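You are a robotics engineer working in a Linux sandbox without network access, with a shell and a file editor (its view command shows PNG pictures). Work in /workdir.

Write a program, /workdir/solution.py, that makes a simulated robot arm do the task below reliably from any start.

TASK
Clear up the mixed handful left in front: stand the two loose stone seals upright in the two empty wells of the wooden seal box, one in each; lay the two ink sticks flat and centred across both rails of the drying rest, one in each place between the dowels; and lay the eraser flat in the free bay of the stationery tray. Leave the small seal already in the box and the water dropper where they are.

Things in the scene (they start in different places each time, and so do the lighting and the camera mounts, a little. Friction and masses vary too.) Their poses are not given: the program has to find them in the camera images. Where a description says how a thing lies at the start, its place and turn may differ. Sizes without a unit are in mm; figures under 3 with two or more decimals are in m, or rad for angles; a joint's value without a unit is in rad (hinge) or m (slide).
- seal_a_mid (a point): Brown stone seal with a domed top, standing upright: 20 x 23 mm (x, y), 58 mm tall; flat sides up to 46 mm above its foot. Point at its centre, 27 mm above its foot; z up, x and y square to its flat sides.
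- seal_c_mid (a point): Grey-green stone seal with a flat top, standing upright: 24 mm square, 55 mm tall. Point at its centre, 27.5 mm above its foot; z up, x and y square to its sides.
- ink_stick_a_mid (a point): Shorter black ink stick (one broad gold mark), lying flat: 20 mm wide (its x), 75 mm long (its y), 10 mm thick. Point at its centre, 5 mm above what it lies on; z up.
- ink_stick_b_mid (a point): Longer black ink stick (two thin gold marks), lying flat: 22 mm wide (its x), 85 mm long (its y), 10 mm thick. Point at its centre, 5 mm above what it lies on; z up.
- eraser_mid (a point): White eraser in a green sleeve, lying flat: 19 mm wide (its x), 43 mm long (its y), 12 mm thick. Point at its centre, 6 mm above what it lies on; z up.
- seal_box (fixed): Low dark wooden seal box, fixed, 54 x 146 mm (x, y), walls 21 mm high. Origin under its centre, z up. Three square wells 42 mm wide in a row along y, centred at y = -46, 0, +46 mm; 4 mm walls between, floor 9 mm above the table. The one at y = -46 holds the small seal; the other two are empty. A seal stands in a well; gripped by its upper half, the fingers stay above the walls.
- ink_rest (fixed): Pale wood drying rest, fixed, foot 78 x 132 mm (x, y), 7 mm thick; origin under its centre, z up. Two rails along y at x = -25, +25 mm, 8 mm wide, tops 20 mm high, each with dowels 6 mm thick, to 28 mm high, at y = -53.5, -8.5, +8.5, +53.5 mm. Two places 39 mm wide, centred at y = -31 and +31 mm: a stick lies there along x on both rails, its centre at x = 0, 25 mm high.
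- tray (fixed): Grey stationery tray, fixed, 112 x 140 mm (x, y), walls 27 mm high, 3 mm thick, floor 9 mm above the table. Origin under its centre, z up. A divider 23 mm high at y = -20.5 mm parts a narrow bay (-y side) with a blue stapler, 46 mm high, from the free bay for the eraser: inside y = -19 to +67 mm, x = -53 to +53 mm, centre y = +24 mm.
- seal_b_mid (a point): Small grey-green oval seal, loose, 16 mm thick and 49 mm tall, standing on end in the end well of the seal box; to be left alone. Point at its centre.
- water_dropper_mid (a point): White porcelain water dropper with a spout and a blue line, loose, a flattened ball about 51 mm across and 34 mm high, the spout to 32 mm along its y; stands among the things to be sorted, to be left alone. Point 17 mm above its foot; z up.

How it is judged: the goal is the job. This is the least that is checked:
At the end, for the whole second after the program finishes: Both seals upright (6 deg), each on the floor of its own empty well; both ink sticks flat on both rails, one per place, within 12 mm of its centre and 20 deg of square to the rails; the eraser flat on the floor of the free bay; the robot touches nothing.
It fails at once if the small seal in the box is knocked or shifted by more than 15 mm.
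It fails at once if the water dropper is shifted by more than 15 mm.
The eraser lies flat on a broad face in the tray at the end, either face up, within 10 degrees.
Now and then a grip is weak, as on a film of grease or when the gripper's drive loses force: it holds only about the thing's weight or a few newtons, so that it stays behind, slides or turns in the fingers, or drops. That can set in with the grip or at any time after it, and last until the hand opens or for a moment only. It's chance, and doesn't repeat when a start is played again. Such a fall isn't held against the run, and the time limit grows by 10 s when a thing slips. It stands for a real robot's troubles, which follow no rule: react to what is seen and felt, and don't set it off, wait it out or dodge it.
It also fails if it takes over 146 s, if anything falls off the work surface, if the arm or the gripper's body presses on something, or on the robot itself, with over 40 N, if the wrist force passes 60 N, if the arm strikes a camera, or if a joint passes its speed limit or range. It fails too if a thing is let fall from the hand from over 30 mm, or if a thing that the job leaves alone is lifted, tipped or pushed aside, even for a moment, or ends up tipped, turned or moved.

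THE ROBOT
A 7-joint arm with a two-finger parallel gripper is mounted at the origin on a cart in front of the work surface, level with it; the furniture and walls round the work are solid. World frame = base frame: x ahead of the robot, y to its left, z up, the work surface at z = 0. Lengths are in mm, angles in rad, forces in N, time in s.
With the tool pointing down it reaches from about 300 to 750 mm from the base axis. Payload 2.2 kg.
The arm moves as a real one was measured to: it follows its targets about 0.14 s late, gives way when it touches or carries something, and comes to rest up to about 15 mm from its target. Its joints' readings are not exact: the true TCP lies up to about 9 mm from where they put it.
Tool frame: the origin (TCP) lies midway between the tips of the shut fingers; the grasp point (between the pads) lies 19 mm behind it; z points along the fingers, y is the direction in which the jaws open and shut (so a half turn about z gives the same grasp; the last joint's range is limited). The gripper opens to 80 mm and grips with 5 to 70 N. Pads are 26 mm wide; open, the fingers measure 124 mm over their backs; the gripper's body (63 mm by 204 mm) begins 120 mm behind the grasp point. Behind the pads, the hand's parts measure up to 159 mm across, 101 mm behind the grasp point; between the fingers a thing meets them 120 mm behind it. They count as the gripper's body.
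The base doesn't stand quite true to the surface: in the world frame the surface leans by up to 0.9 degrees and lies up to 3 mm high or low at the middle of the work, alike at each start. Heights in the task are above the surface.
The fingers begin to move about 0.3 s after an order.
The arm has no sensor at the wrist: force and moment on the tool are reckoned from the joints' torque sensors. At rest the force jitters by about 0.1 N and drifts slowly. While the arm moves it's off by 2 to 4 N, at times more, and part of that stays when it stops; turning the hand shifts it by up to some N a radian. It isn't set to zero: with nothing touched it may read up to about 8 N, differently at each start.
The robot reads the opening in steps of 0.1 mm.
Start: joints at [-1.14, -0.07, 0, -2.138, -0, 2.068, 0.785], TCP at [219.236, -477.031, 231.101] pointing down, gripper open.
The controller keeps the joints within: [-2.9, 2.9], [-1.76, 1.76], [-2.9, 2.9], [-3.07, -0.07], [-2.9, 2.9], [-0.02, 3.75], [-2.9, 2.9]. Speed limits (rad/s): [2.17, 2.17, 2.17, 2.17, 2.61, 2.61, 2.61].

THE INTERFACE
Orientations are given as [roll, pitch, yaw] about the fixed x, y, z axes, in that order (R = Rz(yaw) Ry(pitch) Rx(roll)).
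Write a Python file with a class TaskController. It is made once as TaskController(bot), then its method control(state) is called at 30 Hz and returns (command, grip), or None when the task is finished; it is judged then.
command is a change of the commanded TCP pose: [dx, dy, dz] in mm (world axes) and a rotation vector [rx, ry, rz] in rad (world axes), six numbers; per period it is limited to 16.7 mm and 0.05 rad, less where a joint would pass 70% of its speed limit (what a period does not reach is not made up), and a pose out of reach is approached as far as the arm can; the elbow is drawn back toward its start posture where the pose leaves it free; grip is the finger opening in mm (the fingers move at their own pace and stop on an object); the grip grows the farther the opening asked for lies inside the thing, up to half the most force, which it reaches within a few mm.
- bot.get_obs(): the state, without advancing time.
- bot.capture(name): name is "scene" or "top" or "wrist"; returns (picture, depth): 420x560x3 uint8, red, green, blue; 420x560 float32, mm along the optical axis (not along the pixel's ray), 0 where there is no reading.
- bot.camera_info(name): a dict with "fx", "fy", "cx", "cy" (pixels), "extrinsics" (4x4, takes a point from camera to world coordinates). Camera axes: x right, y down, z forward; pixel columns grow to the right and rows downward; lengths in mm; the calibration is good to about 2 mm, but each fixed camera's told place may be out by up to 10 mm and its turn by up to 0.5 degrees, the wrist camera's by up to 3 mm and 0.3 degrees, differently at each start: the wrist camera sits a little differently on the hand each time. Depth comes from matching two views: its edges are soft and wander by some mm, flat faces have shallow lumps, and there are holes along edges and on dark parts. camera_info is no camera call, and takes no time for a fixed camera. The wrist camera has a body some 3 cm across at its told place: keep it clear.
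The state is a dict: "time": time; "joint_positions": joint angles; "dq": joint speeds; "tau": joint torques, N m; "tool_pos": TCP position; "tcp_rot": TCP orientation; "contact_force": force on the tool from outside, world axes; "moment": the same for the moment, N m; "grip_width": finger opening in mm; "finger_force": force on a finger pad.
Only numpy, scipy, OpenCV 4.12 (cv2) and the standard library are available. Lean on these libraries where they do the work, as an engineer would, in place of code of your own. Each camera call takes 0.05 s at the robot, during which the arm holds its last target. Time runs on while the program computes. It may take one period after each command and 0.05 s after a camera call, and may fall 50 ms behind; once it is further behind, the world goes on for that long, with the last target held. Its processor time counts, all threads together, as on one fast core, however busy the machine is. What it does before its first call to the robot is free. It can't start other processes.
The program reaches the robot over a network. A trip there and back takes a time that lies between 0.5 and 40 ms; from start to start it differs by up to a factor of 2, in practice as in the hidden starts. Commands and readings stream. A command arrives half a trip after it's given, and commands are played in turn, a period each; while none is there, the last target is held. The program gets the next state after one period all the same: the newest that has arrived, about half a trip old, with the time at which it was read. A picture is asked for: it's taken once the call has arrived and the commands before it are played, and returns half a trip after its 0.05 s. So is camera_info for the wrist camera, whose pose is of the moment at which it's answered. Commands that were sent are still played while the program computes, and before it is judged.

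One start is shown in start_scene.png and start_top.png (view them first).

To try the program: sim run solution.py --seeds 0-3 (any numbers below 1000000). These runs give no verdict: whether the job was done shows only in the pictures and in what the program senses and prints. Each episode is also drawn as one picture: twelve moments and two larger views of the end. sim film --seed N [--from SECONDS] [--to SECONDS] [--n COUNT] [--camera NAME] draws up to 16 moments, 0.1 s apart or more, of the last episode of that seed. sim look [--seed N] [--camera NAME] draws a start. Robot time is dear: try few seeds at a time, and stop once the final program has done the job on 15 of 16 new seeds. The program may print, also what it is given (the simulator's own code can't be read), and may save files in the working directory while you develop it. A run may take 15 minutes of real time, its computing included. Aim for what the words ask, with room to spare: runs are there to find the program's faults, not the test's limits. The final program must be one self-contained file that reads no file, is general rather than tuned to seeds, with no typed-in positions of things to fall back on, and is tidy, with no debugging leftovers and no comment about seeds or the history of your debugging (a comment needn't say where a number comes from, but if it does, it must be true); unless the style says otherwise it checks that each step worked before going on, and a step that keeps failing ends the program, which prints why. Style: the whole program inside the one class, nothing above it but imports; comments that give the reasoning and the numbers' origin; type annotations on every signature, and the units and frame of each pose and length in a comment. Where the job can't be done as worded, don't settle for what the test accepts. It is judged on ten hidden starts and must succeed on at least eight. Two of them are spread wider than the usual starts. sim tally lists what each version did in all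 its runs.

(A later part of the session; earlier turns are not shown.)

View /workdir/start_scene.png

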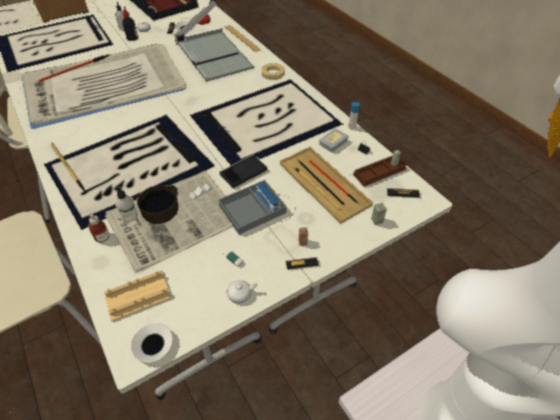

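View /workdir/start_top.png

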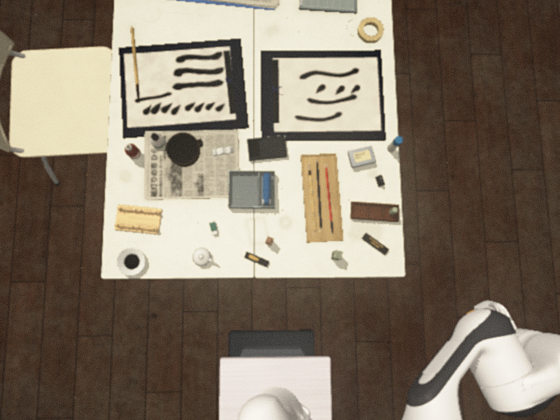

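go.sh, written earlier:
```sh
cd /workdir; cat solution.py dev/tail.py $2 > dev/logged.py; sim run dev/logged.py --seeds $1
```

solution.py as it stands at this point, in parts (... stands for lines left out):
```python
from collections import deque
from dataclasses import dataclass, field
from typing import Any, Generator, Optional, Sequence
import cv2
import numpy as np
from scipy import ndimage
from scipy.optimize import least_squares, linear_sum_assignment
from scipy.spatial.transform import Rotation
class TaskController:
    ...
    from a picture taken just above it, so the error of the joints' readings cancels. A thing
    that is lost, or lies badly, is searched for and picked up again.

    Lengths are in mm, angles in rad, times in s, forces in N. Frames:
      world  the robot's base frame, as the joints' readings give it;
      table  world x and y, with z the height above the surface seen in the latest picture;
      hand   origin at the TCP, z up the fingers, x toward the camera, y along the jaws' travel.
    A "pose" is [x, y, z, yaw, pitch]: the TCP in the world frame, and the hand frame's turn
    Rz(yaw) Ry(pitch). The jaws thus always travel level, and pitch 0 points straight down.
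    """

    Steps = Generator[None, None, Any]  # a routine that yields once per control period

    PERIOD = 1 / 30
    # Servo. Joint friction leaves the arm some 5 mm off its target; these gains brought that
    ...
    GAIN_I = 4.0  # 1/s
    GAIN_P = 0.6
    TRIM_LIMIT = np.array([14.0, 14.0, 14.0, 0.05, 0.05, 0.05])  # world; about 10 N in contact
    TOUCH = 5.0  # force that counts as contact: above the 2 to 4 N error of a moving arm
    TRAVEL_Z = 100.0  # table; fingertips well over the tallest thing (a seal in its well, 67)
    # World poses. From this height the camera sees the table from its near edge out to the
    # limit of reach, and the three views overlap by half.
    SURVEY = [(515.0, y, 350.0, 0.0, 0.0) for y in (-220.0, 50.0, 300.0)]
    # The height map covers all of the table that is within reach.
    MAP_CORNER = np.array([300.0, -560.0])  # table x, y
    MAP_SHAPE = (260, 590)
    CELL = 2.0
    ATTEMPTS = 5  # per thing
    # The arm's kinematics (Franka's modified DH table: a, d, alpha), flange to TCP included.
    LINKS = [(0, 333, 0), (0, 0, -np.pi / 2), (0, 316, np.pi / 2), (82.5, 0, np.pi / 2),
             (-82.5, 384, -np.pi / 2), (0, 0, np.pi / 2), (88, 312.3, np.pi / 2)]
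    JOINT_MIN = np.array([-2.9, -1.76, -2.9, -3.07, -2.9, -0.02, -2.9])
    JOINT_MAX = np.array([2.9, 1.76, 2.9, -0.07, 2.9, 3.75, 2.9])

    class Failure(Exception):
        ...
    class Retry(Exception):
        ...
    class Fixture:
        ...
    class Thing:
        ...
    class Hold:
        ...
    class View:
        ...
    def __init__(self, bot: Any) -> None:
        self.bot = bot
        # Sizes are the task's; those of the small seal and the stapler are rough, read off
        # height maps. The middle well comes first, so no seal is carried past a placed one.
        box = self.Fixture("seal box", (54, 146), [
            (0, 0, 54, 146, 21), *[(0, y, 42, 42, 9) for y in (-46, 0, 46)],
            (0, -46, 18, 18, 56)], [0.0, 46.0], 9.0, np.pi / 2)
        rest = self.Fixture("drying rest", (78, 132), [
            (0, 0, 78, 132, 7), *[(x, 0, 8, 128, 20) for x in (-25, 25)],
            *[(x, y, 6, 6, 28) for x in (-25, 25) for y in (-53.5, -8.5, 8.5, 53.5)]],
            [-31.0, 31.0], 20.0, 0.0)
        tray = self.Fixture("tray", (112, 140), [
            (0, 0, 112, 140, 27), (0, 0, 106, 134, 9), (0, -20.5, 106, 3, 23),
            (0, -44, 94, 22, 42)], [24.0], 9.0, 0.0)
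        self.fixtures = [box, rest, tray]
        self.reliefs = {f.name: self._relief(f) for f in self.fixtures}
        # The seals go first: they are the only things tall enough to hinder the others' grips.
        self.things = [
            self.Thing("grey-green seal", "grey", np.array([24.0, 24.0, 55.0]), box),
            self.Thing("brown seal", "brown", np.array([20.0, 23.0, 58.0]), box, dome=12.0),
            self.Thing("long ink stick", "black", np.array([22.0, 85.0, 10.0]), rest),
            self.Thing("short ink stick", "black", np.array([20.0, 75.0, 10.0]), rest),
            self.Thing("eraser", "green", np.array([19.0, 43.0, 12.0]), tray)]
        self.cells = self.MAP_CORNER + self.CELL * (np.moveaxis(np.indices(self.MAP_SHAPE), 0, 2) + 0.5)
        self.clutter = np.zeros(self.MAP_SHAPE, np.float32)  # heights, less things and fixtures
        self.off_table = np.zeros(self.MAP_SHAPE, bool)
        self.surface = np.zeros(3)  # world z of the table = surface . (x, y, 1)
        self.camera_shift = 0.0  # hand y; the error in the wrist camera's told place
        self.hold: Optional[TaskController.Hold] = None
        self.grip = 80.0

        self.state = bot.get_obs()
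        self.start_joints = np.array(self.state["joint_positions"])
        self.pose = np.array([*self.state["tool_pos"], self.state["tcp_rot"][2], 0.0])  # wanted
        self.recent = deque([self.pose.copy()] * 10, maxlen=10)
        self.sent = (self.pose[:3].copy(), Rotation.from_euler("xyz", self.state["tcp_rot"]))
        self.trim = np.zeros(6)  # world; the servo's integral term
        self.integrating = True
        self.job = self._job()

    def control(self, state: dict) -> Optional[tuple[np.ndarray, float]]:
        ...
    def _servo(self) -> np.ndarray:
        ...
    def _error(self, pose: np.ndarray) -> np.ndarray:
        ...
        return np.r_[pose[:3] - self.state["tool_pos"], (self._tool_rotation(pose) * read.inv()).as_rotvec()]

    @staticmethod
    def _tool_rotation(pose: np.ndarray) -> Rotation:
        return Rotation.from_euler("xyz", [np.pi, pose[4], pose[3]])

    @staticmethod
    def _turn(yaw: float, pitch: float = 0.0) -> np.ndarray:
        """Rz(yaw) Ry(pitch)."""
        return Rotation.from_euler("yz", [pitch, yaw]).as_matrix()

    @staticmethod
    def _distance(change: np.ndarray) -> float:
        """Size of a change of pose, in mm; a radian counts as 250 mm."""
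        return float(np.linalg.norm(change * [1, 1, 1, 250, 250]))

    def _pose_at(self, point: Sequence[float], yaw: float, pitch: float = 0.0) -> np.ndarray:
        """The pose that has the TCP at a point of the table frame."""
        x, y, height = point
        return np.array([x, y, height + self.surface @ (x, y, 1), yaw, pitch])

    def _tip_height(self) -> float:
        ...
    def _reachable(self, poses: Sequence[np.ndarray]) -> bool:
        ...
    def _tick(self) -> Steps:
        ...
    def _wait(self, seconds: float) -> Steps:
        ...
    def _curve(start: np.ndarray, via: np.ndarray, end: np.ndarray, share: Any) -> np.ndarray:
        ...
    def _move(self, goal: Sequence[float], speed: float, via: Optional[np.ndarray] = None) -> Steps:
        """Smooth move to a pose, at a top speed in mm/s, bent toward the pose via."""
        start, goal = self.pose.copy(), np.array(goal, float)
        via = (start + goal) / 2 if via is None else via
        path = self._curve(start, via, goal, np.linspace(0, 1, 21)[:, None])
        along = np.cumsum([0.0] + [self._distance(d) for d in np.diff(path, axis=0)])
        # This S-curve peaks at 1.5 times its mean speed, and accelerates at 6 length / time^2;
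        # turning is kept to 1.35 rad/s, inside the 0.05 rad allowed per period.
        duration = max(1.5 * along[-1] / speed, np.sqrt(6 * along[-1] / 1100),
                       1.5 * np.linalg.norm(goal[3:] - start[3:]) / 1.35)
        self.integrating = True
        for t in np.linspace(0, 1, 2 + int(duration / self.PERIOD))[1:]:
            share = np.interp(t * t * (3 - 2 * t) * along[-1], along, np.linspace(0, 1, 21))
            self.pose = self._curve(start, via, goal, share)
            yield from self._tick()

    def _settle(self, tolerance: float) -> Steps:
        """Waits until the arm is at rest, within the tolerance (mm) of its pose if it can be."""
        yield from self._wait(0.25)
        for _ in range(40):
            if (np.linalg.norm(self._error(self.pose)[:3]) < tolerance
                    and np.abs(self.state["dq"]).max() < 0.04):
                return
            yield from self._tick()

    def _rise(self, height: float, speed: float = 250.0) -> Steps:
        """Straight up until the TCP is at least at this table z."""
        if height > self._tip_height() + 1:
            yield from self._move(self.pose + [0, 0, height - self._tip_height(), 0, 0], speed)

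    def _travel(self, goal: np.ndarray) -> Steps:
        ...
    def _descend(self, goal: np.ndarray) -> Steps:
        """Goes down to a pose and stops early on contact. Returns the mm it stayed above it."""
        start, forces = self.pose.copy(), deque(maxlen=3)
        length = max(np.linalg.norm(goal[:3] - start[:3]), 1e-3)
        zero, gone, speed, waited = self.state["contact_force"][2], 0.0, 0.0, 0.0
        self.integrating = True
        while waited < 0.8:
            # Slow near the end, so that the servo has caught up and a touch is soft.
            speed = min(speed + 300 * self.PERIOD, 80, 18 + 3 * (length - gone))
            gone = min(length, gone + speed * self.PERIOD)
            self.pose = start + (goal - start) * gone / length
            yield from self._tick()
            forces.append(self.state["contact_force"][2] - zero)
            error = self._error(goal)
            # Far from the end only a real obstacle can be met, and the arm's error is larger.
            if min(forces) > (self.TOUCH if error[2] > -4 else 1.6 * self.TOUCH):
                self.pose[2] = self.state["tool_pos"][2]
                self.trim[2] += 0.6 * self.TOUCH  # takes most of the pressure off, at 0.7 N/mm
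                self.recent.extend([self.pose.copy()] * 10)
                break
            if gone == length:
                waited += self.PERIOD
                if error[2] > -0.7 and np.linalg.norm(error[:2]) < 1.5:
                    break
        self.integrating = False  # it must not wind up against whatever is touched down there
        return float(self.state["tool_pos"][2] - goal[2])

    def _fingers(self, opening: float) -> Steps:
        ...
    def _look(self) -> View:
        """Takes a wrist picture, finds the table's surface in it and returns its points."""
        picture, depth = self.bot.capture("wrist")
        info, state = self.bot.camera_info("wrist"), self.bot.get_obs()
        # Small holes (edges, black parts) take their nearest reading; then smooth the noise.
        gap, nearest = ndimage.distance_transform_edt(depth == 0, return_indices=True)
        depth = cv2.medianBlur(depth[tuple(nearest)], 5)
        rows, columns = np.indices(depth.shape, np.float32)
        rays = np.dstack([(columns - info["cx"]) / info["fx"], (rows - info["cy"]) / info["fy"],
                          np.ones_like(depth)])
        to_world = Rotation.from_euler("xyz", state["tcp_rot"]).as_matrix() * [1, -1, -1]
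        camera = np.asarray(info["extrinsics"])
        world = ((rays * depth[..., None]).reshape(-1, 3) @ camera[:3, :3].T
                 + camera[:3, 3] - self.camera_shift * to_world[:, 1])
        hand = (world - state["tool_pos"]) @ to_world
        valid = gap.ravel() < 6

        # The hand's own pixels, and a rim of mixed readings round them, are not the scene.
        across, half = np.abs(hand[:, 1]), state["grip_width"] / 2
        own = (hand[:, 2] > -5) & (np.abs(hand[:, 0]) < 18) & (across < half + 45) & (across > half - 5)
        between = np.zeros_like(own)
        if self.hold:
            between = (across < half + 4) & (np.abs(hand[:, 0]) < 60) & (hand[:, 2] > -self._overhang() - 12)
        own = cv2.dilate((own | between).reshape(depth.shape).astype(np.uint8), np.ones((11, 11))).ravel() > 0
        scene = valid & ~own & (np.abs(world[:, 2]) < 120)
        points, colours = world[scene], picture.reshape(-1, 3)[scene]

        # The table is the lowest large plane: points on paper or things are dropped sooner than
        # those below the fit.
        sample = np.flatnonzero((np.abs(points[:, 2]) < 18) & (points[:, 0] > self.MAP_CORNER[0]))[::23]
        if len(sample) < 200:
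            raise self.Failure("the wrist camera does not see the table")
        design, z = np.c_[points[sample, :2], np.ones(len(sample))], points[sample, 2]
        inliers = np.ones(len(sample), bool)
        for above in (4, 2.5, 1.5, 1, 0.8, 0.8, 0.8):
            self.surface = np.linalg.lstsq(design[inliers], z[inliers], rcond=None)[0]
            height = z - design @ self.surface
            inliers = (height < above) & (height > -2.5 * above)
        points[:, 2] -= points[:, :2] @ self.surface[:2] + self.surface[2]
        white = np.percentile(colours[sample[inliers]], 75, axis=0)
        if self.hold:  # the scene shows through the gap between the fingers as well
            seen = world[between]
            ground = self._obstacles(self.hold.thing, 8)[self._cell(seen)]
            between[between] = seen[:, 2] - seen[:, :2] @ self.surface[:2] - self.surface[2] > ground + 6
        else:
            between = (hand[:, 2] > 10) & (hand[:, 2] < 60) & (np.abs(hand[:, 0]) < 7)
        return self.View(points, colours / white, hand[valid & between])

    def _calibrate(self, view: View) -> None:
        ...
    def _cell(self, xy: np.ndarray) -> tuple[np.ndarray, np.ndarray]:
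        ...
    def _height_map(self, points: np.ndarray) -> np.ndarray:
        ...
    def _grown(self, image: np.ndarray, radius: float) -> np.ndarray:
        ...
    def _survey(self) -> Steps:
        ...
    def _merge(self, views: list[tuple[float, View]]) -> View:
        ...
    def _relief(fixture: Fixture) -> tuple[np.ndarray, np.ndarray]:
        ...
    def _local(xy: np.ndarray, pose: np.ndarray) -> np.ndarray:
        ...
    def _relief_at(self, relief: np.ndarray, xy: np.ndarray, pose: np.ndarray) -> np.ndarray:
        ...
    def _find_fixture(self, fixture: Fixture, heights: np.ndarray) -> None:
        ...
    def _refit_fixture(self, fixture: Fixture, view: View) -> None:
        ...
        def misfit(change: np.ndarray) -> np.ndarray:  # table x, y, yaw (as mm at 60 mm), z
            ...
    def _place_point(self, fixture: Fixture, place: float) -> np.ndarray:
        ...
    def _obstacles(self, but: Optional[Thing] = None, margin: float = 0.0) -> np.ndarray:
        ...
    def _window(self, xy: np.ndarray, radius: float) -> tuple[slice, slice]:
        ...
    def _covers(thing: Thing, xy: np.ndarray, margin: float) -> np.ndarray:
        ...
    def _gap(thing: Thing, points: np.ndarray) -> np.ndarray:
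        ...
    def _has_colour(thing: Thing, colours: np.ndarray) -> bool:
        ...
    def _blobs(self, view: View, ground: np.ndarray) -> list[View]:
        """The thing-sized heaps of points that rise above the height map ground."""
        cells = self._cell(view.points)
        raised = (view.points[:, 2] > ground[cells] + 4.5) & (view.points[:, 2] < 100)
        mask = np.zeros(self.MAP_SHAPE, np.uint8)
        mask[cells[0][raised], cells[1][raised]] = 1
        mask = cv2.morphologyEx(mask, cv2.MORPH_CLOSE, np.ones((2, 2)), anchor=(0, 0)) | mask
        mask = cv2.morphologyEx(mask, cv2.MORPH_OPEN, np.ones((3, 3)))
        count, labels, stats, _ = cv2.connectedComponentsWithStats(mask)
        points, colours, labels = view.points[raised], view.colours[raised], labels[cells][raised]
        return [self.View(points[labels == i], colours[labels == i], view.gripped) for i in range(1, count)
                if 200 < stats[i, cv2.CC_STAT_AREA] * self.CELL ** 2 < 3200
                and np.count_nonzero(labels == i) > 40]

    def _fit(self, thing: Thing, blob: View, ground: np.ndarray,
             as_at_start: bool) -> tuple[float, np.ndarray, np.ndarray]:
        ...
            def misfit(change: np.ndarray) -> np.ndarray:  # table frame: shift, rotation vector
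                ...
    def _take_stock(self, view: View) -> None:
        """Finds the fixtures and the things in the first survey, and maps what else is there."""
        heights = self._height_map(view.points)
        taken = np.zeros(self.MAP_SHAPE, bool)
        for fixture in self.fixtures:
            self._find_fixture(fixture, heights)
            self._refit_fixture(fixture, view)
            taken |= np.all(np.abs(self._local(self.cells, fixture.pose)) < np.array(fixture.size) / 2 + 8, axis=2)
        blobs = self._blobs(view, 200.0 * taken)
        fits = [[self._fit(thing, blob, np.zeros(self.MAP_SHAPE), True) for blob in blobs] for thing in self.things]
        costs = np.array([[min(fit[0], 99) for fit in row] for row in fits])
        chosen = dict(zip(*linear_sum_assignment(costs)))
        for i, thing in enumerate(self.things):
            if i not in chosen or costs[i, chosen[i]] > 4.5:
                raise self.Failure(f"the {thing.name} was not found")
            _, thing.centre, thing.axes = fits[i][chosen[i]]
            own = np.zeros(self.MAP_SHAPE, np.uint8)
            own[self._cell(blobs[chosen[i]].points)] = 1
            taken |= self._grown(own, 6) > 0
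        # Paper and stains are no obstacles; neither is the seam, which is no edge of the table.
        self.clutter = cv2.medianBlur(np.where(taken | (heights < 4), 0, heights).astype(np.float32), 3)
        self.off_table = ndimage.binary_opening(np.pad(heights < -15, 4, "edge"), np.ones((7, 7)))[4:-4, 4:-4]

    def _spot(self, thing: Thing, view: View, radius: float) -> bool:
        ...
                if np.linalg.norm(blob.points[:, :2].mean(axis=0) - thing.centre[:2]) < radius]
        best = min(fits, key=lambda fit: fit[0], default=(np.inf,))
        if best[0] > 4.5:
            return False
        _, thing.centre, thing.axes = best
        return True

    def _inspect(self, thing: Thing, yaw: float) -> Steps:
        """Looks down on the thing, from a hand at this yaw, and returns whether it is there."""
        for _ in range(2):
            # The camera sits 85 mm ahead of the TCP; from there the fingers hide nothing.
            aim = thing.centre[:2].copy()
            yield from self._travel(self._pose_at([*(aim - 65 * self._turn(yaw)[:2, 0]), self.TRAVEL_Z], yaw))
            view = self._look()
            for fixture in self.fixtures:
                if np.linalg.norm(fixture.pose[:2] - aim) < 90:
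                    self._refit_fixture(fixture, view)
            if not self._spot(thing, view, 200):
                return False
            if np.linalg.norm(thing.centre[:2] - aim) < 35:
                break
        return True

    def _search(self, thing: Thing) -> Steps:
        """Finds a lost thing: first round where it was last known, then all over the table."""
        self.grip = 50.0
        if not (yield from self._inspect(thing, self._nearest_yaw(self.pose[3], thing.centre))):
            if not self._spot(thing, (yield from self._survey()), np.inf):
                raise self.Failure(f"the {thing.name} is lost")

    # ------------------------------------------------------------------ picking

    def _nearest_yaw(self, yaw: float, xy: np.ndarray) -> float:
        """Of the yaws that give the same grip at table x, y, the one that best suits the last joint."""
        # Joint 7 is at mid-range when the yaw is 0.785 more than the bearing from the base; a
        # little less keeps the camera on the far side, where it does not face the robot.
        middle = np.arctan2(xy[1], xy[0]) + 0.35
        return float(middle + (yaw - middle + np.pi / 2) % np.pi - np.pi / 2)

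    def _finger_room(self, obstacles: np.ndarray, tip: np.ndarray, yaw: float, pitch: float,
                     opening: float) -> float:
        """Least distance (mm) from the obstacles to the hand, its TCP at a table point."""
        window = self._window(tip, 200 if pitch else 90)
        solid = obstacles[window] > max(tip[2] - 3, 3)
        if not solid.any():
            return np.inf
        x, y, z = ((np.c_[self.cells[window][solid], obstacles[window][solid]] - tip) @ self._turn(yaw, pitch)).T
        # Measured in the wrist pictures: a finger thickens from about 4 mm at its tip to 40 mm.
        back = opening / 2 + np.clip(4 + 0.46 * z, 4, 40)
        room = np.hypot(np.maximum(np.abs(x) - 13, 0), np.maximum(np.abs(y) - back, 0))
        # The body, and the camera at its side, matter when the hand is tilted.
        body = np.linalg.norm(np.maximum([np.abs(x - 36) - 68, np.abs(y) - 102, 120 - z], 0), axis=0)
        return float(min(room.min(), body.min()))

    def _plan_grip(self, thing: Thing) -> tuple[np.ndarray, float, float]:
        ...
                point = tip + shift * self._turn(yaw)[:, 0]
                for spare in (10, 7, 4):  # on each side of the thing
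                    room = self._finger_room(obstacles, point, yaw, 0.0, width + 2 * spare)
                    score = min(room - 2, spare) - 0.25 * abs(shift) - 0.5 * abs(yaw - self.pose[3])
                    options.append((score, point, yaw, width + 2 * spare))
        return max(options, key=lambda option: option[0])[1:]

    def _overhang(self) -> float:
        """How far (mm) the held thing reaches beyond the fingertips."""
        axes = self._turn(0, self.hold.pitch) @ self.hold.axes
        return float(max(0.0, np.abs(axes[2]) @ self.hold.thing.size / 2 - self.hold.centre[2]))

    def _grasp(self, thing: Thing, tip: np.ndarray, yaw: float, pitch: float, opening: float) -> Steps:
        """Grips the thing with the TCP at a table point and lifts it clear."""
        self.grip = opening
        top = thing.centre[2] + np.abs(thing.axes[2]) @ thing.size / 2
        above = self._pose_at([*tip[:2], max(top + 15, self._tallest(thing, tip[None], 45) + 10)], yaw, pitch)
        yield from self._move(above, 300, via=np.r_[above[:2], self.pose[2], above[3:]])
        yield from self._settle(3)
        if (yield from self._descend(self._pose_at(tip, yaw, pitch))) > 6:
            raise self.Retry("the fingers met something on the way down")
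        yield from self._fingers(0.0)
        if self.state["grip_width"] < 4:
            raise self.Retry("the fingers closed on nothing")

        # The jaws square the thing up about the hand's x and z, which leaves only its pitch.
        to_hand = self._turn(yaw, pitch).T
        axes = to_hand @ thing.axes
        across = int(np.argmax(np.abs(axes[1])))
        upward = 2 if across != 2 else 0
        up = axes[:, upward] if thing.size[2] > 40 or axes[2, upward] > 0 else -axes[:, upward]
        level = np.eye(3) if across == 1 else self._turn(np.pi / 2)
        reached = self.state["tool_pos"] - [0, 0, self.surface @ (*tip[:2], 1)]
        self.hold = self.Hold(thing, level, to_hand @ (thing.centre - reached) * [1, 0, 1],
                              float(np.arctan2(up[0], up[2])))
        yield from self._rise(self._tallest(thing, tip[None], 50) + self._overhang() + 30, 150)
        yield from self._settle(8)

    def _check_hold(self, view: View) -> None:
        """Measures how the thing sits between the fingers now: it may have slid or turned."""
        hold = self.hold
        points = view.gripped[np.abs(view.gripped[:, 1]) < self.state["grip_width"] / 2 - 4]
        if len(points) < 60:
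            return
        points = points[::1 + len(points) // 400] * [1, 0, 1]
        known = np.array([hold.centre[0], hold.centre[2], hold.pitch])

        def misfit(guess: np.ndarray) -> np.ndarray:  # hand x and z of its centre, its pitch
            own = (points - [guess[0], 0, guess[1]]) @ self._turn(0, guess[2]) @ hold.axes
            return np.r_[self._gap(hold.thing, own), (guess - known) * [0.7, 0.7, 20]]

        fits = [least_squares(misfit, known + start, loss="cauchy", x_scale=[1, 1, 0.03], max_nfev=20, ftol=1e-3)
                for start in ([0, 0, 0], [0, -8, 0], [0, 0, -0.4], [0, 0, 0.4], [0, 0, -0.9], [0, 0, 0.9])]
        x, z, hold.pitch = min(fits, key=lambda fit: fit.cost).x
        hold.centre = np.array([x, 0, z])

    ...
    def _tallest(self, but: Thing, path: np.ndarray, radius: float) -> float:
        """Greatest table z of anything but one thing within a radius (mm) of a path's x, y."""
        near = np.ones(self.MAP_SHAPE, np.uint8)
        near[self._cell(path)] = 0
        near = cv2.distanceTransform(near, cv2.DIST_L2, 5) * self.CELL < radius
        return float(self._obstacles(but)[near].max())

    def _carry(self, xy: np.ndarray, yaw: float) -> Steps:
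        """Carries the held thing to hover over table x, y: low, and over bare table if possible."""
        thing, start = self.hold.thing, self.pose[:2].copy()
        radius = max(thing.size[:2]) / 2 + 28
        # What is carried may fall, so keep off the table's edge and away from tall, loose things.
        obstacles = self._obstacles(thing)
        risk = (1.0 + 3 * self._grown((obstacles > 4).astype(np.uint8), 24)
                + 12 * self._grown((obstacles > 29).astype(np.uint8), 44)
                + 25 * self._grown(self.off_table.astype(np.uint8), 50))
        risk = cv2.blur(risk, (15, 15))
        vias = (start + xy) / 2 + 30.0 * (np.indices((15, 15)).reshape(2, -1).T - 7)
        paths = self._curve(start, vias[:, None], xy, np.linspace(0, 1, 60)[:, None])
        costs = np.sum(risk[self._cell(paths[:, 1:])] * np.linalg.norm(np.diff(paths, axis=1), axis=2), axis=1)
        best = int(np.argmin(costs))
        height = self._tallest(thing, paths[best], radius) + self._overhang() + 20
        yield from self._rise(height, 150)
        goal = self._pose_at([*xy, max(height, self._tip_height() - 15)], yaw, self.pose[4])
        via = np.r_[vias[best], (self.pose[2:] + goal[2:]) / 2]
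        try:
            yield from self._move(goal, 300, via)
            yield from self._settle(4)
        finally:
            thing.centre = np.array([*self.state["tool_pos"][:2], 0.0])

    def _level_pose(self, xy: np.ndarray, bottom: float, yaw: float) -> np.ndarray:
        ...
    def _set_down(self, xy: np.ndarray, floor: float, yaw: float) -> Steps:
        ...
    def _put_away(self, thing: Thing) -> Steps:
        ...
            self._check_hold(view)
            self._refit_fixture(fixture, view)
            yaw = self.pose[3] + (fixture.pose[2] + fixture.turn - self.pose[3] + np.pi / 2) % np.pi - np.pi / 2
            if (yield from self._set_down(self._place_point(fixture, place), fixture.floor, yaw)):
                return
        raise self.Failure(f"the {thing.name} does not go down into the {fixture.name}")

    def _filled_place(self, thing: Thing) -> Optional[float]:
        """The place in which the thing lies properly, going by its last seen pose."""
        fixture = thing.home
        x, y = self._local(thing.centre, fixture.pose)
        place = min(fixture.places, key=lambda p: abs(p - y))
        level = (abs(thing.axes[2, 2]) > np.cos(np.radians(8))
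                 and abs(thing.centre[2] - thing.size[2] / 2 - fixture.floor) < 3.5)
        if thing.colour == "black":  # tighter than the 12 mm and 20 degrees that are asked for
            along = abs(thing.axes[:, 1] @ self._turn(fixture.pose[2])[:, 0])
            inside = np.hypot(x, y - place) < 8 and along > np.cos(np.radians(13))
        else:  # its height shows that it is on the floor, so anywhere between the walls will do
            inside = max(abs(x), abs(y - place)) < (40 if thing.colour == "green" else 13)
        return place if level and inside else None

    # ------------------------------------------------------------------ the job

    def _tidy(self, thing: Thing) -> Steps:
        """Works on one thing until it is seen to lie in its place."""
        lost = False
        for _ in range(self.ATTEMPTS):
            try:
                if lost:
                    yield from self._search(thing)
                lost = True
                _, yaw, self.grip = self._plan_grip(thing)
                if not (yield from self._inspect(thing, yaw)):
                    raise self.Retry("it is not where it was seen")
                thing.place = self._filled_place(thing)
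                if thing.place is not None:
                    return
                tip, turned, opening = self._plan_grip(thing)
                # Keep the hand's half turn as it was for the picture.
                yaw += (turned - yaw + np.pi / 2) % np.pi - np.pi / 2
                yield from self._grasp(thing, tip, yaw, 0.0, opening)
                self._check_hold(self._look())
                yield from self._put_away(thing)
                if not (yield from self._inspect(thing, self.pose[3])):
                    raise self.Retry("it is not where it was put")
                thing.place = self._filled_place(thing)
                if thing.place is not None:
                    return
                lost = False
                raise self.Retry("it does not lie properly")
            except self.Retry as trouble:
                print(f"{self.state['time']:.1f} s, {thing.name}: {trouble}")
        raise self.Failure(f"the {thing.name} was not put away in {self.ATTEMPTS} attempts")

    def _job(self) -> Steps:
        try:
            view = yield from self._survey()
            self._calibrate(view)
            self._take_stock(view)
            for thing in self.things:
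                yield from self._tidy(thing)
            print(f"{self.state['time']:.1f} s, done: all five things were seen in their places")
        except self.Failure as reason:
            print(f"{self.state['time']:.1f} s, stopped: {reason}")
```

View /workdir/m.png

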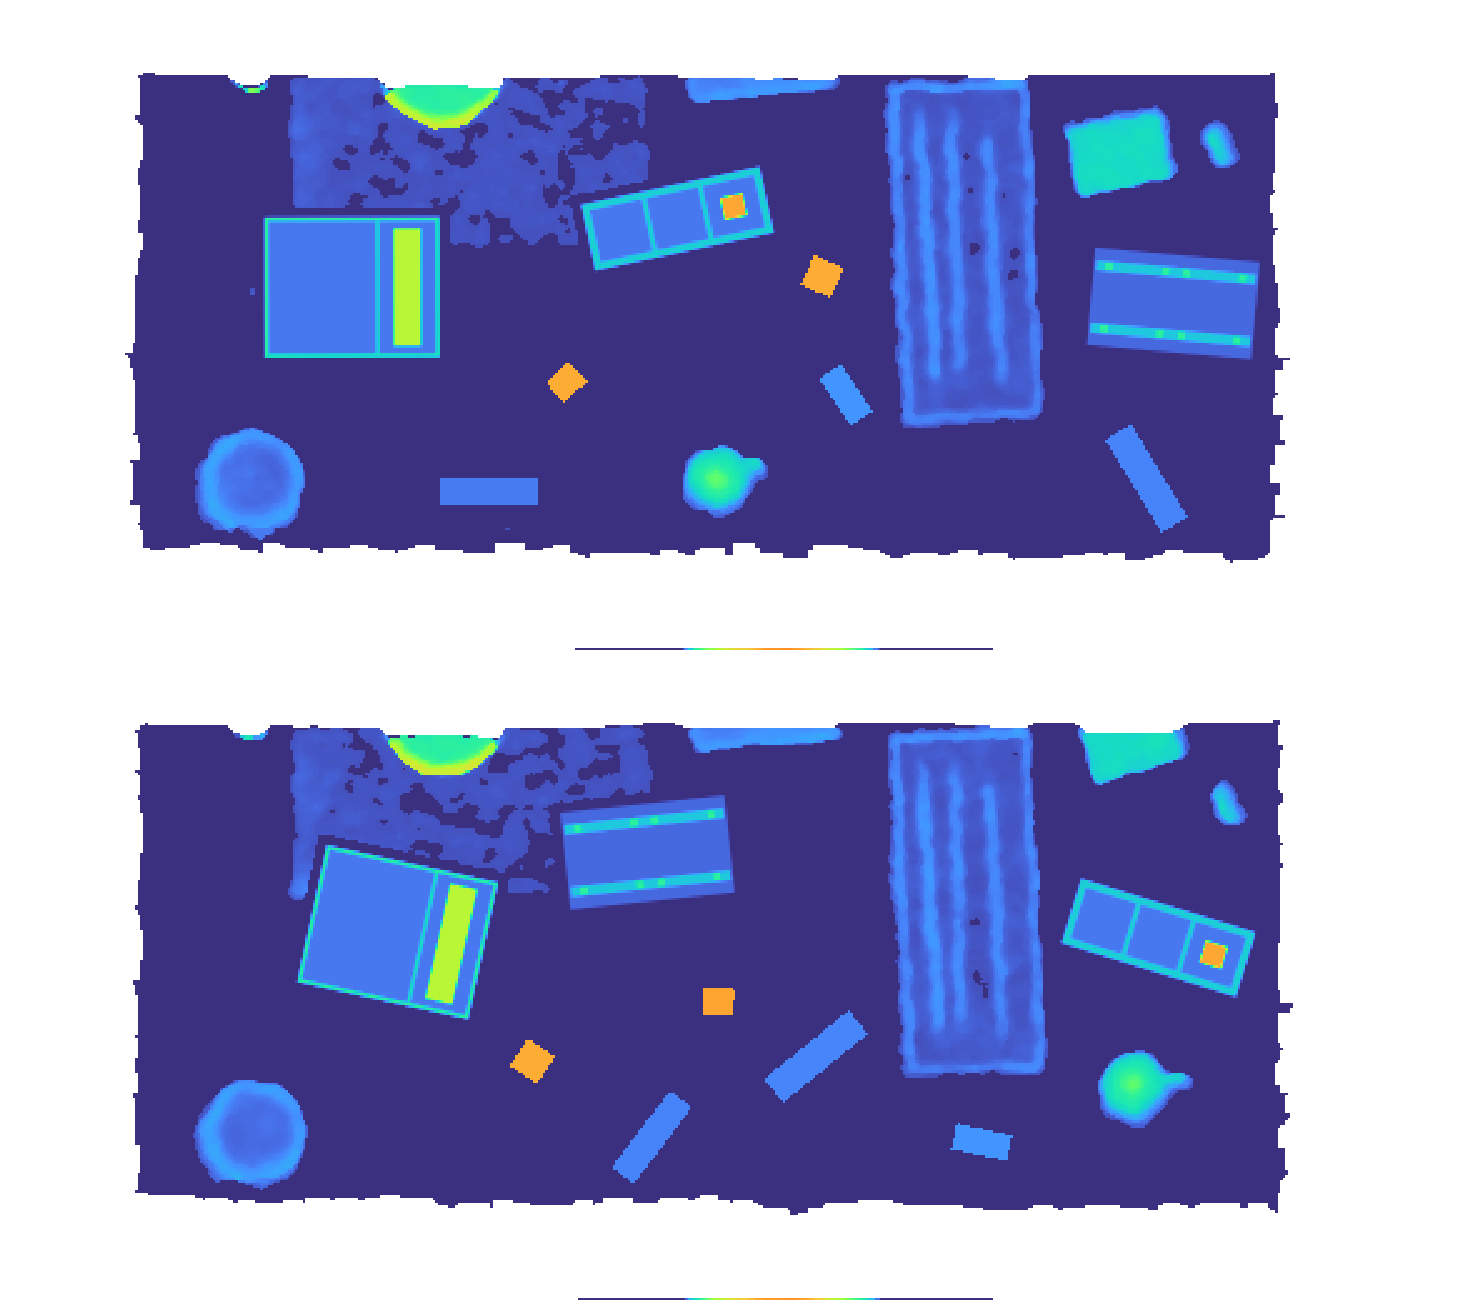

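```bash
cd /workdir; python3 - <<'E'
s=open('solution.py').read()
def rep(a,b,n=1):
    global s
    assert s.count(a)>=1,a
    s=s.replace(a,b)
def between(a,b,new):
    global s
    i=s.index(a);j=s.index(b,i);s=s[:i]+new+s[j:]
rep('''    A "pose" is [x, y, z, yaw, pitch]: the TCP in the world frame, and the hand frame's turn
    Rz(yaw) Ry(pitch). The jaws thus always travel level, and pitch 0 points straight down.''',
'''    A "pose" is [x, y, z, yaw, pitch, roll]: the TCP in the world frame, and the hand frame's
    "angles", Rz(yaw) Ry(pitch) Rx(roll). With no pitch or roll the fingers point straight down.''')
rep("350.0, 0.0, 0.0)","350.0, 0.0, 0.0, 0.0)")
rep('self.state["tcp_rot"][2], 0.0])','self.state["tcp_rot"][2], 0.0, 0.0])')
rep("    ATTEMPTS = 5  # per thing\n","""    ATTEMPTS = 6  # grips per thing; righting a fallen one takes up to three
    MAX_TILT = 0.8  # of the hand: its body and the camera then still clear the table by 50 mm
""")
rep('return Rotation.from_euler("xyz", [np.pi, pose[4], pose[3]])','''"""The robot's tool frame (world) at a pose: the hand frame, half turned about its x."""
        return Rotation.from_euler("xyz", [np.pi + pose[5], pose[4], pose[3]])''')
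rep('''def _turn(yaw: float, pitch: float = 0.0) -> np.ndarray:
        """Rz(yaw) Ry(pitch)."""
        return Rotation.from_euler("yz", [pitch, yaw]).as_matrix()''','''def _turn(yaw: float, pitch: float = 0.0, roll: float = 0.0) -> np.ndarray:
        """Rz(yaw) Ry(pitch) Rx(roll)."""
        return Rotation.from_euler("xyz", [roll, pitch, yaw]).as_matrix()''')
rep("[1, 1, 1, 250, 250]","[1, 1, 1, 250, 250, 250]")
rep("def _pose_at(self, point: Sequence[float], yaw: float, pitch: float = 0.0) -> np.ndarray:","def _pose_at(self, point: Sequence[float], yaw: float, pitch: float = 0.0, roll: float = 0.0) -> np.ndarray:")
rep("(x, y, 1), yaw, pitch])","(x, y, 1), yaw, pitch, roll])")
between("        # This S-curve peaks","        self.integrating = True\n        for t in",'''        # This S-curve peaks at 1.5 times its mean speed, and accelerates at 6 length / time^2.
        # Turning is kept to 1.35 rad/s, both in the world and at the last joint, which must
        # also undo the swing of the base: the controller drops what exceeds 1.5 and 1.8 rad/s.
        swing = np.arctan2(goal[1], goal[0]) - np.arctan2(start[1], start[0])
        turn = max(np.linalg.norm(goal[3:] - start[3:]), abs(goal[3] - start[3] - swing))
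        duration = max(1.5 * along[-1] / speed, np.sqrt(6 * along[-1] / 1100), 1.5 * turn / 1.35)
''')
rep("self._tip_height(), 0, 0], speed)","self._tip_height(), 0, 0, 0], speed)")
rep("80, 18 + 3 * (length - gone))","80, 9 + 2.5 * (length - gone))")
rep('''    def _settle(self, tolerance: float) -> Steps:
        """Waits until the arm is at rest, within the tolerance (mm) of its pose if it can be."""''','''    def _settle(self, tolerance: float) -> Steps:
        """Waits until the arm is at rest and, if it can be, within a tolerance (mm) in x and y."""''')
rep("self._error(self.pose)[:3]) < tolerance","self._error(self.pose)[:2]) < tolerance")
rep("scene = valid & ~own & (np.abs(world[:, 2]) < 120)","scene = valid & ~own & (np.abs(world[:, 2]) < 120) & (world[:, 0] > self.MAP_CORNER[0])")
rep("np.flatnonzero((np.abs(points[:, 2]) < 18) & (points[:, 0] > self.MAP_CORNER[0]))[::23]","np.flatnonzero(np.abs(points[:, 2]) < 18)[::23]")
rep("ground[cells] + 4.5","ground[cells] + 5.5")
between("        # Paper and stains","        self.off_table = nd",'''        self.clutter = cv2.medianBlur(np.where(taken | (heights < 2.5), 0, heights).astype(np.float32), 5)
        # The opening keeps the table's narrow seam from counting as its edge.
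''')
rep("(obstacles > 4).astype","(obstacles > 6).astype")
between("    def _inspect(","    # ------------------------------------------------------------------ picking",'''    def _inspect(self, thing: Thing, yaw: float, height: float = TRAVEL_Z) -> Steps:
        """Looks down on the thing with the hand at this yaw and table z. Returns the view."""
        for _ in range(2):
            # The camera sits 85 mm ahead of the TCP; from there the fingers hide nothing.
            aim = thing.centre[:2].copy()
            yield from self._travel(self._pose_at([*(aim - 65 * self._turn(yaw)[:2, 0]), height], yaw))
            view = self._look()
            for fixture in self.fixtures:
                if np.linalg.norm(fixture.pose[:2] - aim) < 90:
                    self._refit_fixture(fixture, view)
            if not self._spot(thing, view, 250):
                raise self.Retry("it is not where it was expected")
            if height > self.TRAVEL_Z or np.linalg.norm(thing.centre[:2] - aim) < 35:
                break
        return view

    def _search(self, thing: Thing) -> Steps:
        """Finds a lost thing: first round where it was last known, then all over the table."""
        try:
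            yield from self._inspect(thing, self.pose[3], 170)
        except self.Retry:
            if not self._spot(thing, (yield from self._survey()), np.inf):
                raise self.Failure(f"the {thing.name} is lost") from None

''')
between("    def _finger_room(","    def _overhang(",'''    def _room(self, obstacles: np.ndarray, tip: np.ndarray, angles: Sequence[float], opening: float) -> float:
        """Least distance (mm) from the obstacles to the hand, its TCP at a table point."""
        window = self._window(tip, 220 if any(angles[1:]) else 90)
        solid = obstacles[window] > max(tip[2] - 1, 5)
        if not solid.any():
            return 99.0
        x, y, z = ((np.c_[self.cells[window][solid], obstacles[window][solid]] - tip) @ self._turn(*angles)).T
        # Measured in the wrist pictures: a finger thickens from about 4 mm at its tip to 40 mm.
        back = opening / 2 + np.clip(4 + 0.46 * z, 4, 40)
        fingers = np.linalg.norm(np.maximum([np.abs(x) - 13, np.abs(y) - back, -z - 2], 0), axis=0)
        # The body and the camera matter when the hand is tilted.
        body = np.linalg.norm(np.maximum([np.abs(x) - 32, np.abs(y) - 102, 120 - z], 0), axis=0)
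        camera = np.linalg.norm(np.maximum([np.abs(x - 60) - 45, np.abs(y) - 40, 165 - z], 0), axis=0)
        return float(min(fingers.min(), body.min(), camera.min()))

    def _pitch_of(self, thing: Thing, hand: np.ndarray) -> float:
        """How far the thing is turned from level about the y of a hand frame (given in table axes)."""
        axes = hand.T @ thing.axes
        if thing.size[2] > 40:  # a seal must end with its top up
            return float(np.arctan2(axes[0, 2], axes[2, 2]))
        return float(np.arctan(-axes[2, 1] / axes[0, 1]))  # flat things: either end, either face

    def _plan_grip(self, thing: Thing) -> tuple[np.ndarray, tuple[float, float], float]:
        """The grip with most room: TCP (table frame), the hand's yaw and pitch, and opening."""
        obstacles = self._obstacles(thing)
        options = []
        # The jaws close along one of the thing's short axes that is about level.
        axes = [a for a in np.argsort(np.abs(thing.axes[2])) if thing.size[a] < 30]
        for axis in [a for a in axes if a == axes[0] or abs(thing.axes[2, a]) < 0.35]:
            jaws = thing.axes[:, axis]
            nearest = self._nearest_yaw(np.arctan2(jaws[1], jaws[0]) - np.pi / 2, thing.centre)
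            width = np.abs(self._turn(nearest)[:, 1] @ thing.axes) @ thing.size
            ways = [(nearest, 0.0)]
            if abs(self._pitch_of(thing, self._turn(nearest))) > 0.2:
                # It leans or lies: tilt the hand with it, so that it can be righted. A lying
                # seal is gripped half tilted one way and stood up half tilted the other.
                for yaw in (nearest, nearest + np.pi, nearest - np.pi):
                    pitch = np.clip(self._pitch_of(thing, self._turn(yaw)), -self.MAX_TILT, self.MAX_TILT)
                    above = self._pose_at([*thing.centre[:2], self.TRAVEL_Z], yaw)
                    if self._reachable([above, self._pose_at(thing.centre, yaw, pitch)]):
                        ways.append((yaw, float(pitch)))
            for yaw, pitch in ways:
                hand = self._turn(yaw, pitch)
                depth = np.abs(hand[:, 2] @ thing.axes) @ thing.size  # its extent along the fingers
                # A seal is held by its upper half, where it hangs steadily; a low thing as low
                # as the fingertips can go without scraping.
                centre = thing.centre + hand[:, 2] * (1.5 if depth > 40 else 2.5 - min(depth, 14) / 2)
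                for shift in (0,) if depth > 40 else (0, -6, 6, -12, 12):
                    tip = centre + shift * hand[:, 0]
                    tip[2] = max(tip[2], 2.5 + 12 * abs(np.sin(pitch)))
                    for spare in (10, 7, 4):  # on each side of the thing
                        room = self._room(obstacles, tip, (yaw, pitch), width + 2 * spare)
                        score = (min(room - 2, spare) - 0.25 * abs(shift) - 0.5 * abs(yaw - self.pose[3])
                                 + (20 if pitch and room > 5 else -20 if pitch else 0))
                        options.append((score, tip, (yaw, pitch), width + 2 * spare))
        return max(options, key=lambda option: option[0])[1:]

''')
between("    def _grasp(","    def _check_hold(",'''    def _grasp(self, thing: Thing, tip: np.ndarray, angles: tuple[float, float], opening: float) -> Steps:
        """Grips the thing, with the TCP at a table point and the hand's yaw and pitch, and lifts it."""
        self.grip = opening
        top = thing.centre[2] + np.abs(thing.axes[2]) @ thing.size / 2
        above = self._pose_at([*tip[:2], max(top + 15, self._tallest(thing, tip[None], 45) + 10)
                               + 25 * abs(angles[1])], *angles)
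        yield from self._move(above, 300, via=np.r_[above[:2], self.pose[2], above[3:]])
        yield from self._settle(3)
        if (yield from self._descend(self._pose_at(tip, *angles))) > 6:
            raise self.Retry("the fingers met something on the way down")
        yield from self._fingers(0.0)
        if self.state["grip_width"] < 4:
            raise self.Retry("the fingers closed on nothing")

        # The jaws square the thing up about the hand's x and z, which leaves only its pitch.
        hand = self._turn(*angles)
        level = np.eye(3) if thing.size[2] > 40 else self._turn(np.pi / 2)
        if thing.size[2] > 40 and abs(hand[:, 1] @ thing.axes[:, 0]) > 0.7:
            level = self._turn(np.pi / 2)
        elif thing.size[2] < 40 and self.state["grip_width"] < thing.size[2] + 1:  # held on edge
            level = self._turn(0, 0, np.pi / 2) @ level
        reached = self.state["tool_pos"] - [0, 0, self.surface @ (*tip[:2], 1)]
        self.hold = self.Hold(thing, level, hand.T @ (thing.centre - reached) * [1, 0, 1], self._pitch_of(thing, hand))
        yield from self._rise(self._tallest(thing, tip[None], 50) + self._overhang() + 30, 150)
        yield from self._settle(8)

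''')
between("    def _carry(","    def _filled_place(",'''    def _carry(self, xy: np.ndarray, angles: Sequence[float]) -> Steps:
        """Carries the held thing to hover over table x, y: low, and over bare table if possible."""
        thing, start = self.hold.thing, self.pose[:2].copy()
        # What is carried may fall, so keep off the table's edge and away from tall, loose things.
        obstacles = self._obstacles(thing)
        risk = (1.0 + 3 * self._grown((obstacles > 6).astype(np.uint8), 24)
                + 12 * self._grown((obstacles > 29).astype(np.uint8), 44)
                + 25 * self._grown(self.off_table.astype(np.uint8), 50))
        risk = cv2.blur(risk, (15, 15))
        vias = (start + xy) / 2 + 30.0 * (np.indices((15, 15)).reshape(2, -1).T - 7)
        paths = self._curve(start, vias[:, None], xy, np.linspace(0, 1, 60)[:, None])
        costs = np.sum(risk[self._cell(paths[:, 1:])] * np.linalg.norm(np.diff(paths, axis=1), axis=2), axis=1)
        best = int(np.argmin(costs))
        # The margins allow for the arm's 15 mm of error in a fast move. A thing that is tilted
        # on the way may sweep out its whole length.
        tilted = any(angles[1:]) or any(self.pose[4:])
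        reach = np.linalg.norm(thing.size) / 2 + np.linalg.norm(self.hold.centre)
        radius = (reach if tilted or abs(self.hold.pitch) > 0.2 else max(thing.size[:2]) / 2) + 28
        height = self._tallest(thing, paths[best], radius) + (reach if tilted else self._overhang()) + 20
        yield from self._rise(height, 150)
        goal = self._pose_at([*xy, max(height, self._tip_height() - 15)], *angles)
        try:
            yield from self._move(goal, 300, np.r_[vias[best], (self.pose[2:] + goal[2:]) / 2])
            yield from self._settle(4)
        finally:
            thing.centre = np.array([*self.state["tool_pos"][:2], 0.0])

    def _held_squarely(self) -> bool:
        """Whether the held thing can go straight to its place, with little or no tilt of the hand."""
        return abs(self.hold.pitch) < 0.2 and abs(self.hold.axes[2, 2]) > 0.5

    def _release_tilt(self) -> tuple[float, float]:
        """The hand's pitch and roll with which the held thing is best left behind."""
        pitch = -self.hold.pitch
        if self.hold.thing.size[2] > 40 and abs(pitch) > self.MAX_TILT + 0.15:
            # The seal cannot be righted from this grip: lay it down where another can be had.
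            pitch -= np.copysign(np.pi / 2, pitch)
        # A flat thing on edge falls onto a face once it leans by more than 0.57 rad (12 by 19).
        roll = 0.75 if abs(self.hold.axes[2, 2]) < 0.5 else 0.0
        # Pitches under 0.07 rad are mostly noise, and the thing rights itself from them.
        return float(np.clip(pitch, -self.MAX_TILT, self.MAX_TILT)) if abs(pitch) > 0.07 else 0.0, roll

    def _tip_for(self, xy: np.ndarray, floor: float, angles: Sequence[float]) -> np.ndarray:
        """The TCP (table frame) that has the held thing over table x, y, resting on table z floor."""
        hold, hand = self.hold, self._turn(*angles)
        # The small pitch that is left uncorrected is too unsure to reckon with.
        axes = hand @ self._turn(0, hold.pitch if abs(hold.pitch) > 0.07 else 0.0) @ hold.axes
        tip = np.array([*xy, floor + np.abs(axes[2]) @ hold.thing.size / 2]) - hand @ hold.centre
        tip[2] = max(tip[2], floor + np.abs(hand[2, :2]) @ [12, 17])  # a fingertip's corner
        return tip

    def _set_down(self, xy: np.ndarray, floor: float, yaw: float) -> Steps:
        """Lowers the held thing onto table z floor at table x, y. Returns whether it was let go."""
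        thing, angles = self.hold.thing, (yaw, *self._release_tilt())
        thing.centre = np.array([*xy, floor + thing.size[2] / 2])
        goal = self._pose_at(self._tip_for(xy, floor - 0.5, angles), *angles)
        above = np.r_[goal[:2], self.pose[2], goal[3:]]
        yield from self._move(above, 150)
        yield from self._settle(2.5)
        if (yield from self._descend(goal)) > 6:  # on a wall or a dowel, or it has slid down
            yield from self._move(above, 100)
            yield from self._settle(4)
            return False
        self.hold = None
        yield from self._fingers(self.state["grip_width"] + 14)
        # Back off along the fingers, slowly while they are still beside the thing.
        yield from self._move(self.pose + np.r_[self._turn(*angles)[:, 2] * (thing.size[2] / 2 + 15), 0, 0, 0], 110)
        return True

    def _put_away(self, thing: Thing) -> Steps:
        """Takes the held thing to its fixture's next free place. Returns whether it is left there."""
        fixture = thing.home
        place = next(p for p in fixture.places if all(t.home is not fixture or t.place != p for t in self.things))
        xy = self._place_point(fixture, place)
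        yield from self._carry(xy, (self._nearest_yaw(fixture.pose[2] + fixture.turn, xy), 0.0, 0.0))
        for _ in range(3):
            view = self._look()
            self._check_hold(view)
            if not self._held_squarely():
                break
            self._refit_fixture(fixture, view)
            yaw = self._same_grip(fixture.pose[2] + fixture.turn, self.pose[3])
            if (yield from self._set_down(self._place_point(fixture, place), fixture.floor, yaw)):
                return True
        return False

    def _put_aside(self, thing: Thing) -> Steps:
        """Leaves a badly held thing on bare table, righted as far as this grip allows."""
        obstacles = self._obstacles(thing)
        bare = (~self.off_table & (obstacles < 2.5)).astype(np.uint8)
        room = cv2.distanceTransform(bare, cv2.DIST_L2, 5)[::8, ::8].ravel() * self.CELL
        spots = self.cells[::8, ::8].reshape(-1, 2)
        # Near by, but 70 mm from everything if that can be had, and well within reach.
        merit = (np.minimum(room, 70) - 0.05 * np.linalg.norm(spots - self.pose[:2], axis=1)
                 - 100 * (np.abs(np.linalg.norm(spots, axis=1) - 550) > 110))
        pitch, roll = self._release_tilt()
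        # A seal that is left lying needs room for the tilted grip that is to follow.
        lying = thing.size[2] > 40 and abs(self.hold.pitch + pitch) > 0.5
        pitches = [-self.MAX_TILT, self.MAX_TILT, pitch] if lying else [pitch]
        for xy in spots[np.argsort(-merit)[:25]]:
            for yaw in self.pose[3] + np.array([0, 1, -1, 2, -2, 3, -3, 4, -4]) * np.pi / 6:
                tip = self._tip_for(xy, 0.0, (yaw, pitch, roll))
                if (all(self._room(obstacles, tip, (yaw, p, roll), 45) > 12 for p in pitches)
                        and self._reachable([self._pose_at(tip, yaw, p, roll) for p in pitches])):
                    yield from self._carry(xy, (yaw, pitch, roll))
                    for _ in range(3):
                        self._check_hold(self._look())
                        if (yield from self._set_down(xy, 0.0, yaw)):
                            return
                    raise self.Failure(f"the {thing.name} does not go down onto the table")
        raise self.Failure(f"there is no room to right the {thing.name}")

''')
rep('''        middle = np.arctan2(xy[1], xy[0]) + 0.35
        return float(middle + (yaw - middle + np.pi / 2) % np.pi - np.pi / 2)
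''','''        return self._same_grip(yaw, np.arctan2(xy[1], xy[0]) + 0.35)

    @staticmethod
    def _same_grip(yaw: float, near: float) -> float:
        """The yaw, give or take half turns, that is closest to another."""
        return float(near + (yaw - near + np.pi / 2) % np.pi - np.pi / 2)
''')
between("    def _tidy(","        except self.Failure as reason",'''    def _attempt(self, thing: Thing) -> Steps:
        """One round of looking, gripping, putting and looking again; sets thing.place on success."""
        _, (yaw, _), opening = self._plan_grip(thing)
        yield from self._rise(self.TRAVEL_Z - 15)
        self.grip = opening
        yield from self._inspect(thing, yaw)
        thing.place = self._filled_place(thing)
        if thing.place is not None:
            return
        tip, (yaw, pitch), opening = self._plan_grip(thing)
        if not pitch and abs(self._same_grip(yaw, self.pose[3]) - self.pose[3]) < 0.3:
            yaw = self._same_grip(yaw, self.pose[3])  # spares the hand a needless half turn
        yield from self._grasp(thing, tip, (yaw, pitch), opening)
        self._check_hold(self._look())
        if not (self._held_squarely() and (yield from self._put_away(thing))):
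            self._report(f"the {thing.name} is put on the table for a better grip")
            yield from self._put_aside(thing)
        view = yield from self._inspect(thing, self.pose[3])
        thing.place = self._filled_place(thing)
        for other in self.things:  # its neighbour may have been knocked
            if other is not thing and other.home is thing.home and other.place is not None:
                if self._spot(other, view, 60):
                    other.place = self._filled_place(other)

    def _tidy(self, thing: Thing) -> Steps:
        """Works on one thing until it is seen to lie in its place."""
        for _ in range(self.ATTEMPTS):
            try:
                yield from self._attempt(thing)
            except self.Retry as trouble:
                self._report(f"{thing.name}: {trouble}")
                yield from self._search(thing)
            if thing.place is not None:
                return
        raise self.Failure(f"the {thing.name} was not put away in {self.ATTEMPTS} attempts")

    def _report(self, text: str) -> None:
        print(f"{self.state['time']:.1f} s: {text}")

    def _job(self) -> Steps:
        try:
            view = yield from self._survey()
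            self._calibrate(view)
            self._take_stock(view)
            while todo := [thing for thing in self.things if thing.place is None]:
                yield from self._tidy(todo[0])
            self._report("done, all five things were seen in their places")
''')
rep('''print(f"{self.state['time']:.1f} s, stopped: {reason}")''','''self._report(f"stopped, because {reason}")''')
open('solution.py','w').write(s)
E
cat > dev/topple.py <<'E'
_B2=TaskController
class TaskController(_B2):
    # lay each seal on its side, then photograph it
    def _job(s):
        v=yield from s._survey();s._calibrate(v);s._take_stock(v)
        for t in s.things[:2]:
            _,(yaw,_),s.grip=s._plan_grip(t);yield from s._inspect(t,yaw)
            tip,a,o=s._plan_grip(t);yield from s._grasp(t,tip,a,o)
            rt=s._release_tilt;s._release_tilt=lambda:(0.7,0.0);yield from s._put_aside(t);del s._release_tilt
            yield from s._search(t)
            yaw=s.pose[3]
            for d in (0,130,65):
                yield from s._travel(s._pose_at([*(t.centre[:2]-d*s._turn(yaw)[:2,0]),100],yaw));s._spot(t,s._look(),100)
        yield from s._tidy(s.things[1])
E
bash dev/go.sh 3 dev/topple.py
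```

```text
seed 3: ran (75.03 s, 2.23 s of it while the program computed)
  peaks (forces smoothed over 0.04 s; joint_speed as a share of its limit): {'wrist_N': 1.88, 'joint_speed': 0.7}
  printed:
    log 9165
    [11.4] #3 spot grey-green seal True [480.1  30.1  27.8] d [0.9 5.8 0.4] tilt 0.6 local [-158.7  -46.1] -11
    [14.7]   descend [-0.8  0.   0.3] dF -0.9 open 45
    [19.1] #4 hold [ 0. -0. -1.] 0.1 -> [-0.3  0.  -1.1] 0.4 w 22.3 F 35.0
    [21.3]   descend [ 0.1 -0.   0.9] dF 1.9 open 0
    [25.6] #5 spot grey-green seal True [485.4  40.9  12.2] d [  8.4   7.9 -15.3] tilt 89.9 local [-153.3  -35.4] -30
    [26.8] #6 spot grey-green seal True [486.7  42.   12.3] d [1.3 1.1 0.1] tilt 89.7 local [-152.   -34.3] -44
    [28.1] #7 spot grey-green seal True [485.9  43.1  12.2] d [-0.8  1.2 -0. ] tilt 89.8 local [-152.8  -33.2] 38
    [29.1] #8 spot grey-green seal True [485.1  41.9  12.3] d [-0.8 -1.2  0. ] tilt 89.7 local [-153.6  -34.4] -43
    [30.6] #9 spot brown seal True [456.4 212.2  27.7] d [-1.6  2.7  0.7] tilt 0.0 local [-180.   136.3] 38
    [33.8]   descend [-0.6 -0.6  0.7] dF -0.1 open 40
    [37.8] #10 hold [ 0.1  0.  -1. ] 0.0 -> [ 0.9  0.  -1.6] 2.0 w 17.8 F 35.0
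    [39.7]   descend [-0.2 -0.1  0.4] dF 3.5 open 0
    [42.8] #11 spot brown seal True [463.7 283.4   9.5] d [  2.7  10.4 -19.5] tilt 89.9 local [-171.7  207.4] -21
    [44.0] #12 spot brown seal True [460.5 276.3   9.5] d [-3.1 -7.2 -0. ] tilt 90.0 local [-175.   200.3] -23
    [45.4] #13 spot brown seal True [463.  284.9   9.7] d [2.5 8.7 0.2] tilt 89.1 local [-172.3  209. ] -21
    [46.5] #14 spot brown seal True [463.1 283.5   9.7] d [ 0.1 -1.4 -0. ] tilt 89.3 local [-172.3  207.5] -23
    [47.1] #15 spot brown seal True [462.9 283.2   9.7] d [-0.2 -0.3  0. ] tilt 89.1 local [-172.5  207.2] -22
    [50.7]   descend [-0.3 -0.4  0.7] dF -1.0 open 40
    [52.5] #16 hold [ 0.1  0.  -1.7] 43.3 -> [-0.4  0.  -1.8] 41.5 w 17.6 F 35.0
    52.5 s: the brown seal is put on the table for a better grip
    [55.8] #17 hold [-0.4  0.  -1.8] 41.5 -> [-0.2  0.  -1.8] 41.1 w 17.6 F 35.0
    [57.8]   descend [ 0.1 -0.2  0.4] dF 3.1 open 0
    [61.0] #18 spot brown seal True [462.8 285.2  27.7] d [ 1.8 -3.8 -1.3] tilt 0.0 local [-172.6  209.2] -13
    [62.0] #19 spot brown seal True [462.5 284.7  27.4] d [-0.3 -0.5 -0.2] tilt 0.0 local [-172.9  208.8] -16
    [64.6]   descend [-0.5 -0.8  0.7] dF 0.6 open 43
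    [66.1] #20 hold [ 1.1 -0.  -0.8] 0.0 -> [ 3.1  0.  -0.6] 1.1 w 17.7 F 35.0
    [68.5] #21 hold [ 3.1  0.  -0.6] 1.1 -> [ 3.2  0.  -0.6] 0.4 w 17.7 F 35.0
    [68.5]   refit seal box [-1.1  1.4  0.5]
    [71.0]   descend [-1.  -0.2  0.2] dF 1.7 open 0
    [73.4] #22 spot brown seal True [636.1  77.6  36.3] d [-1.  -2.1 -1.7] tilt 0.0 local [ 0.3 -2.2] 5
seed 3 drawn, picture: /workdir/pics/film_14_3.png
1 run
```

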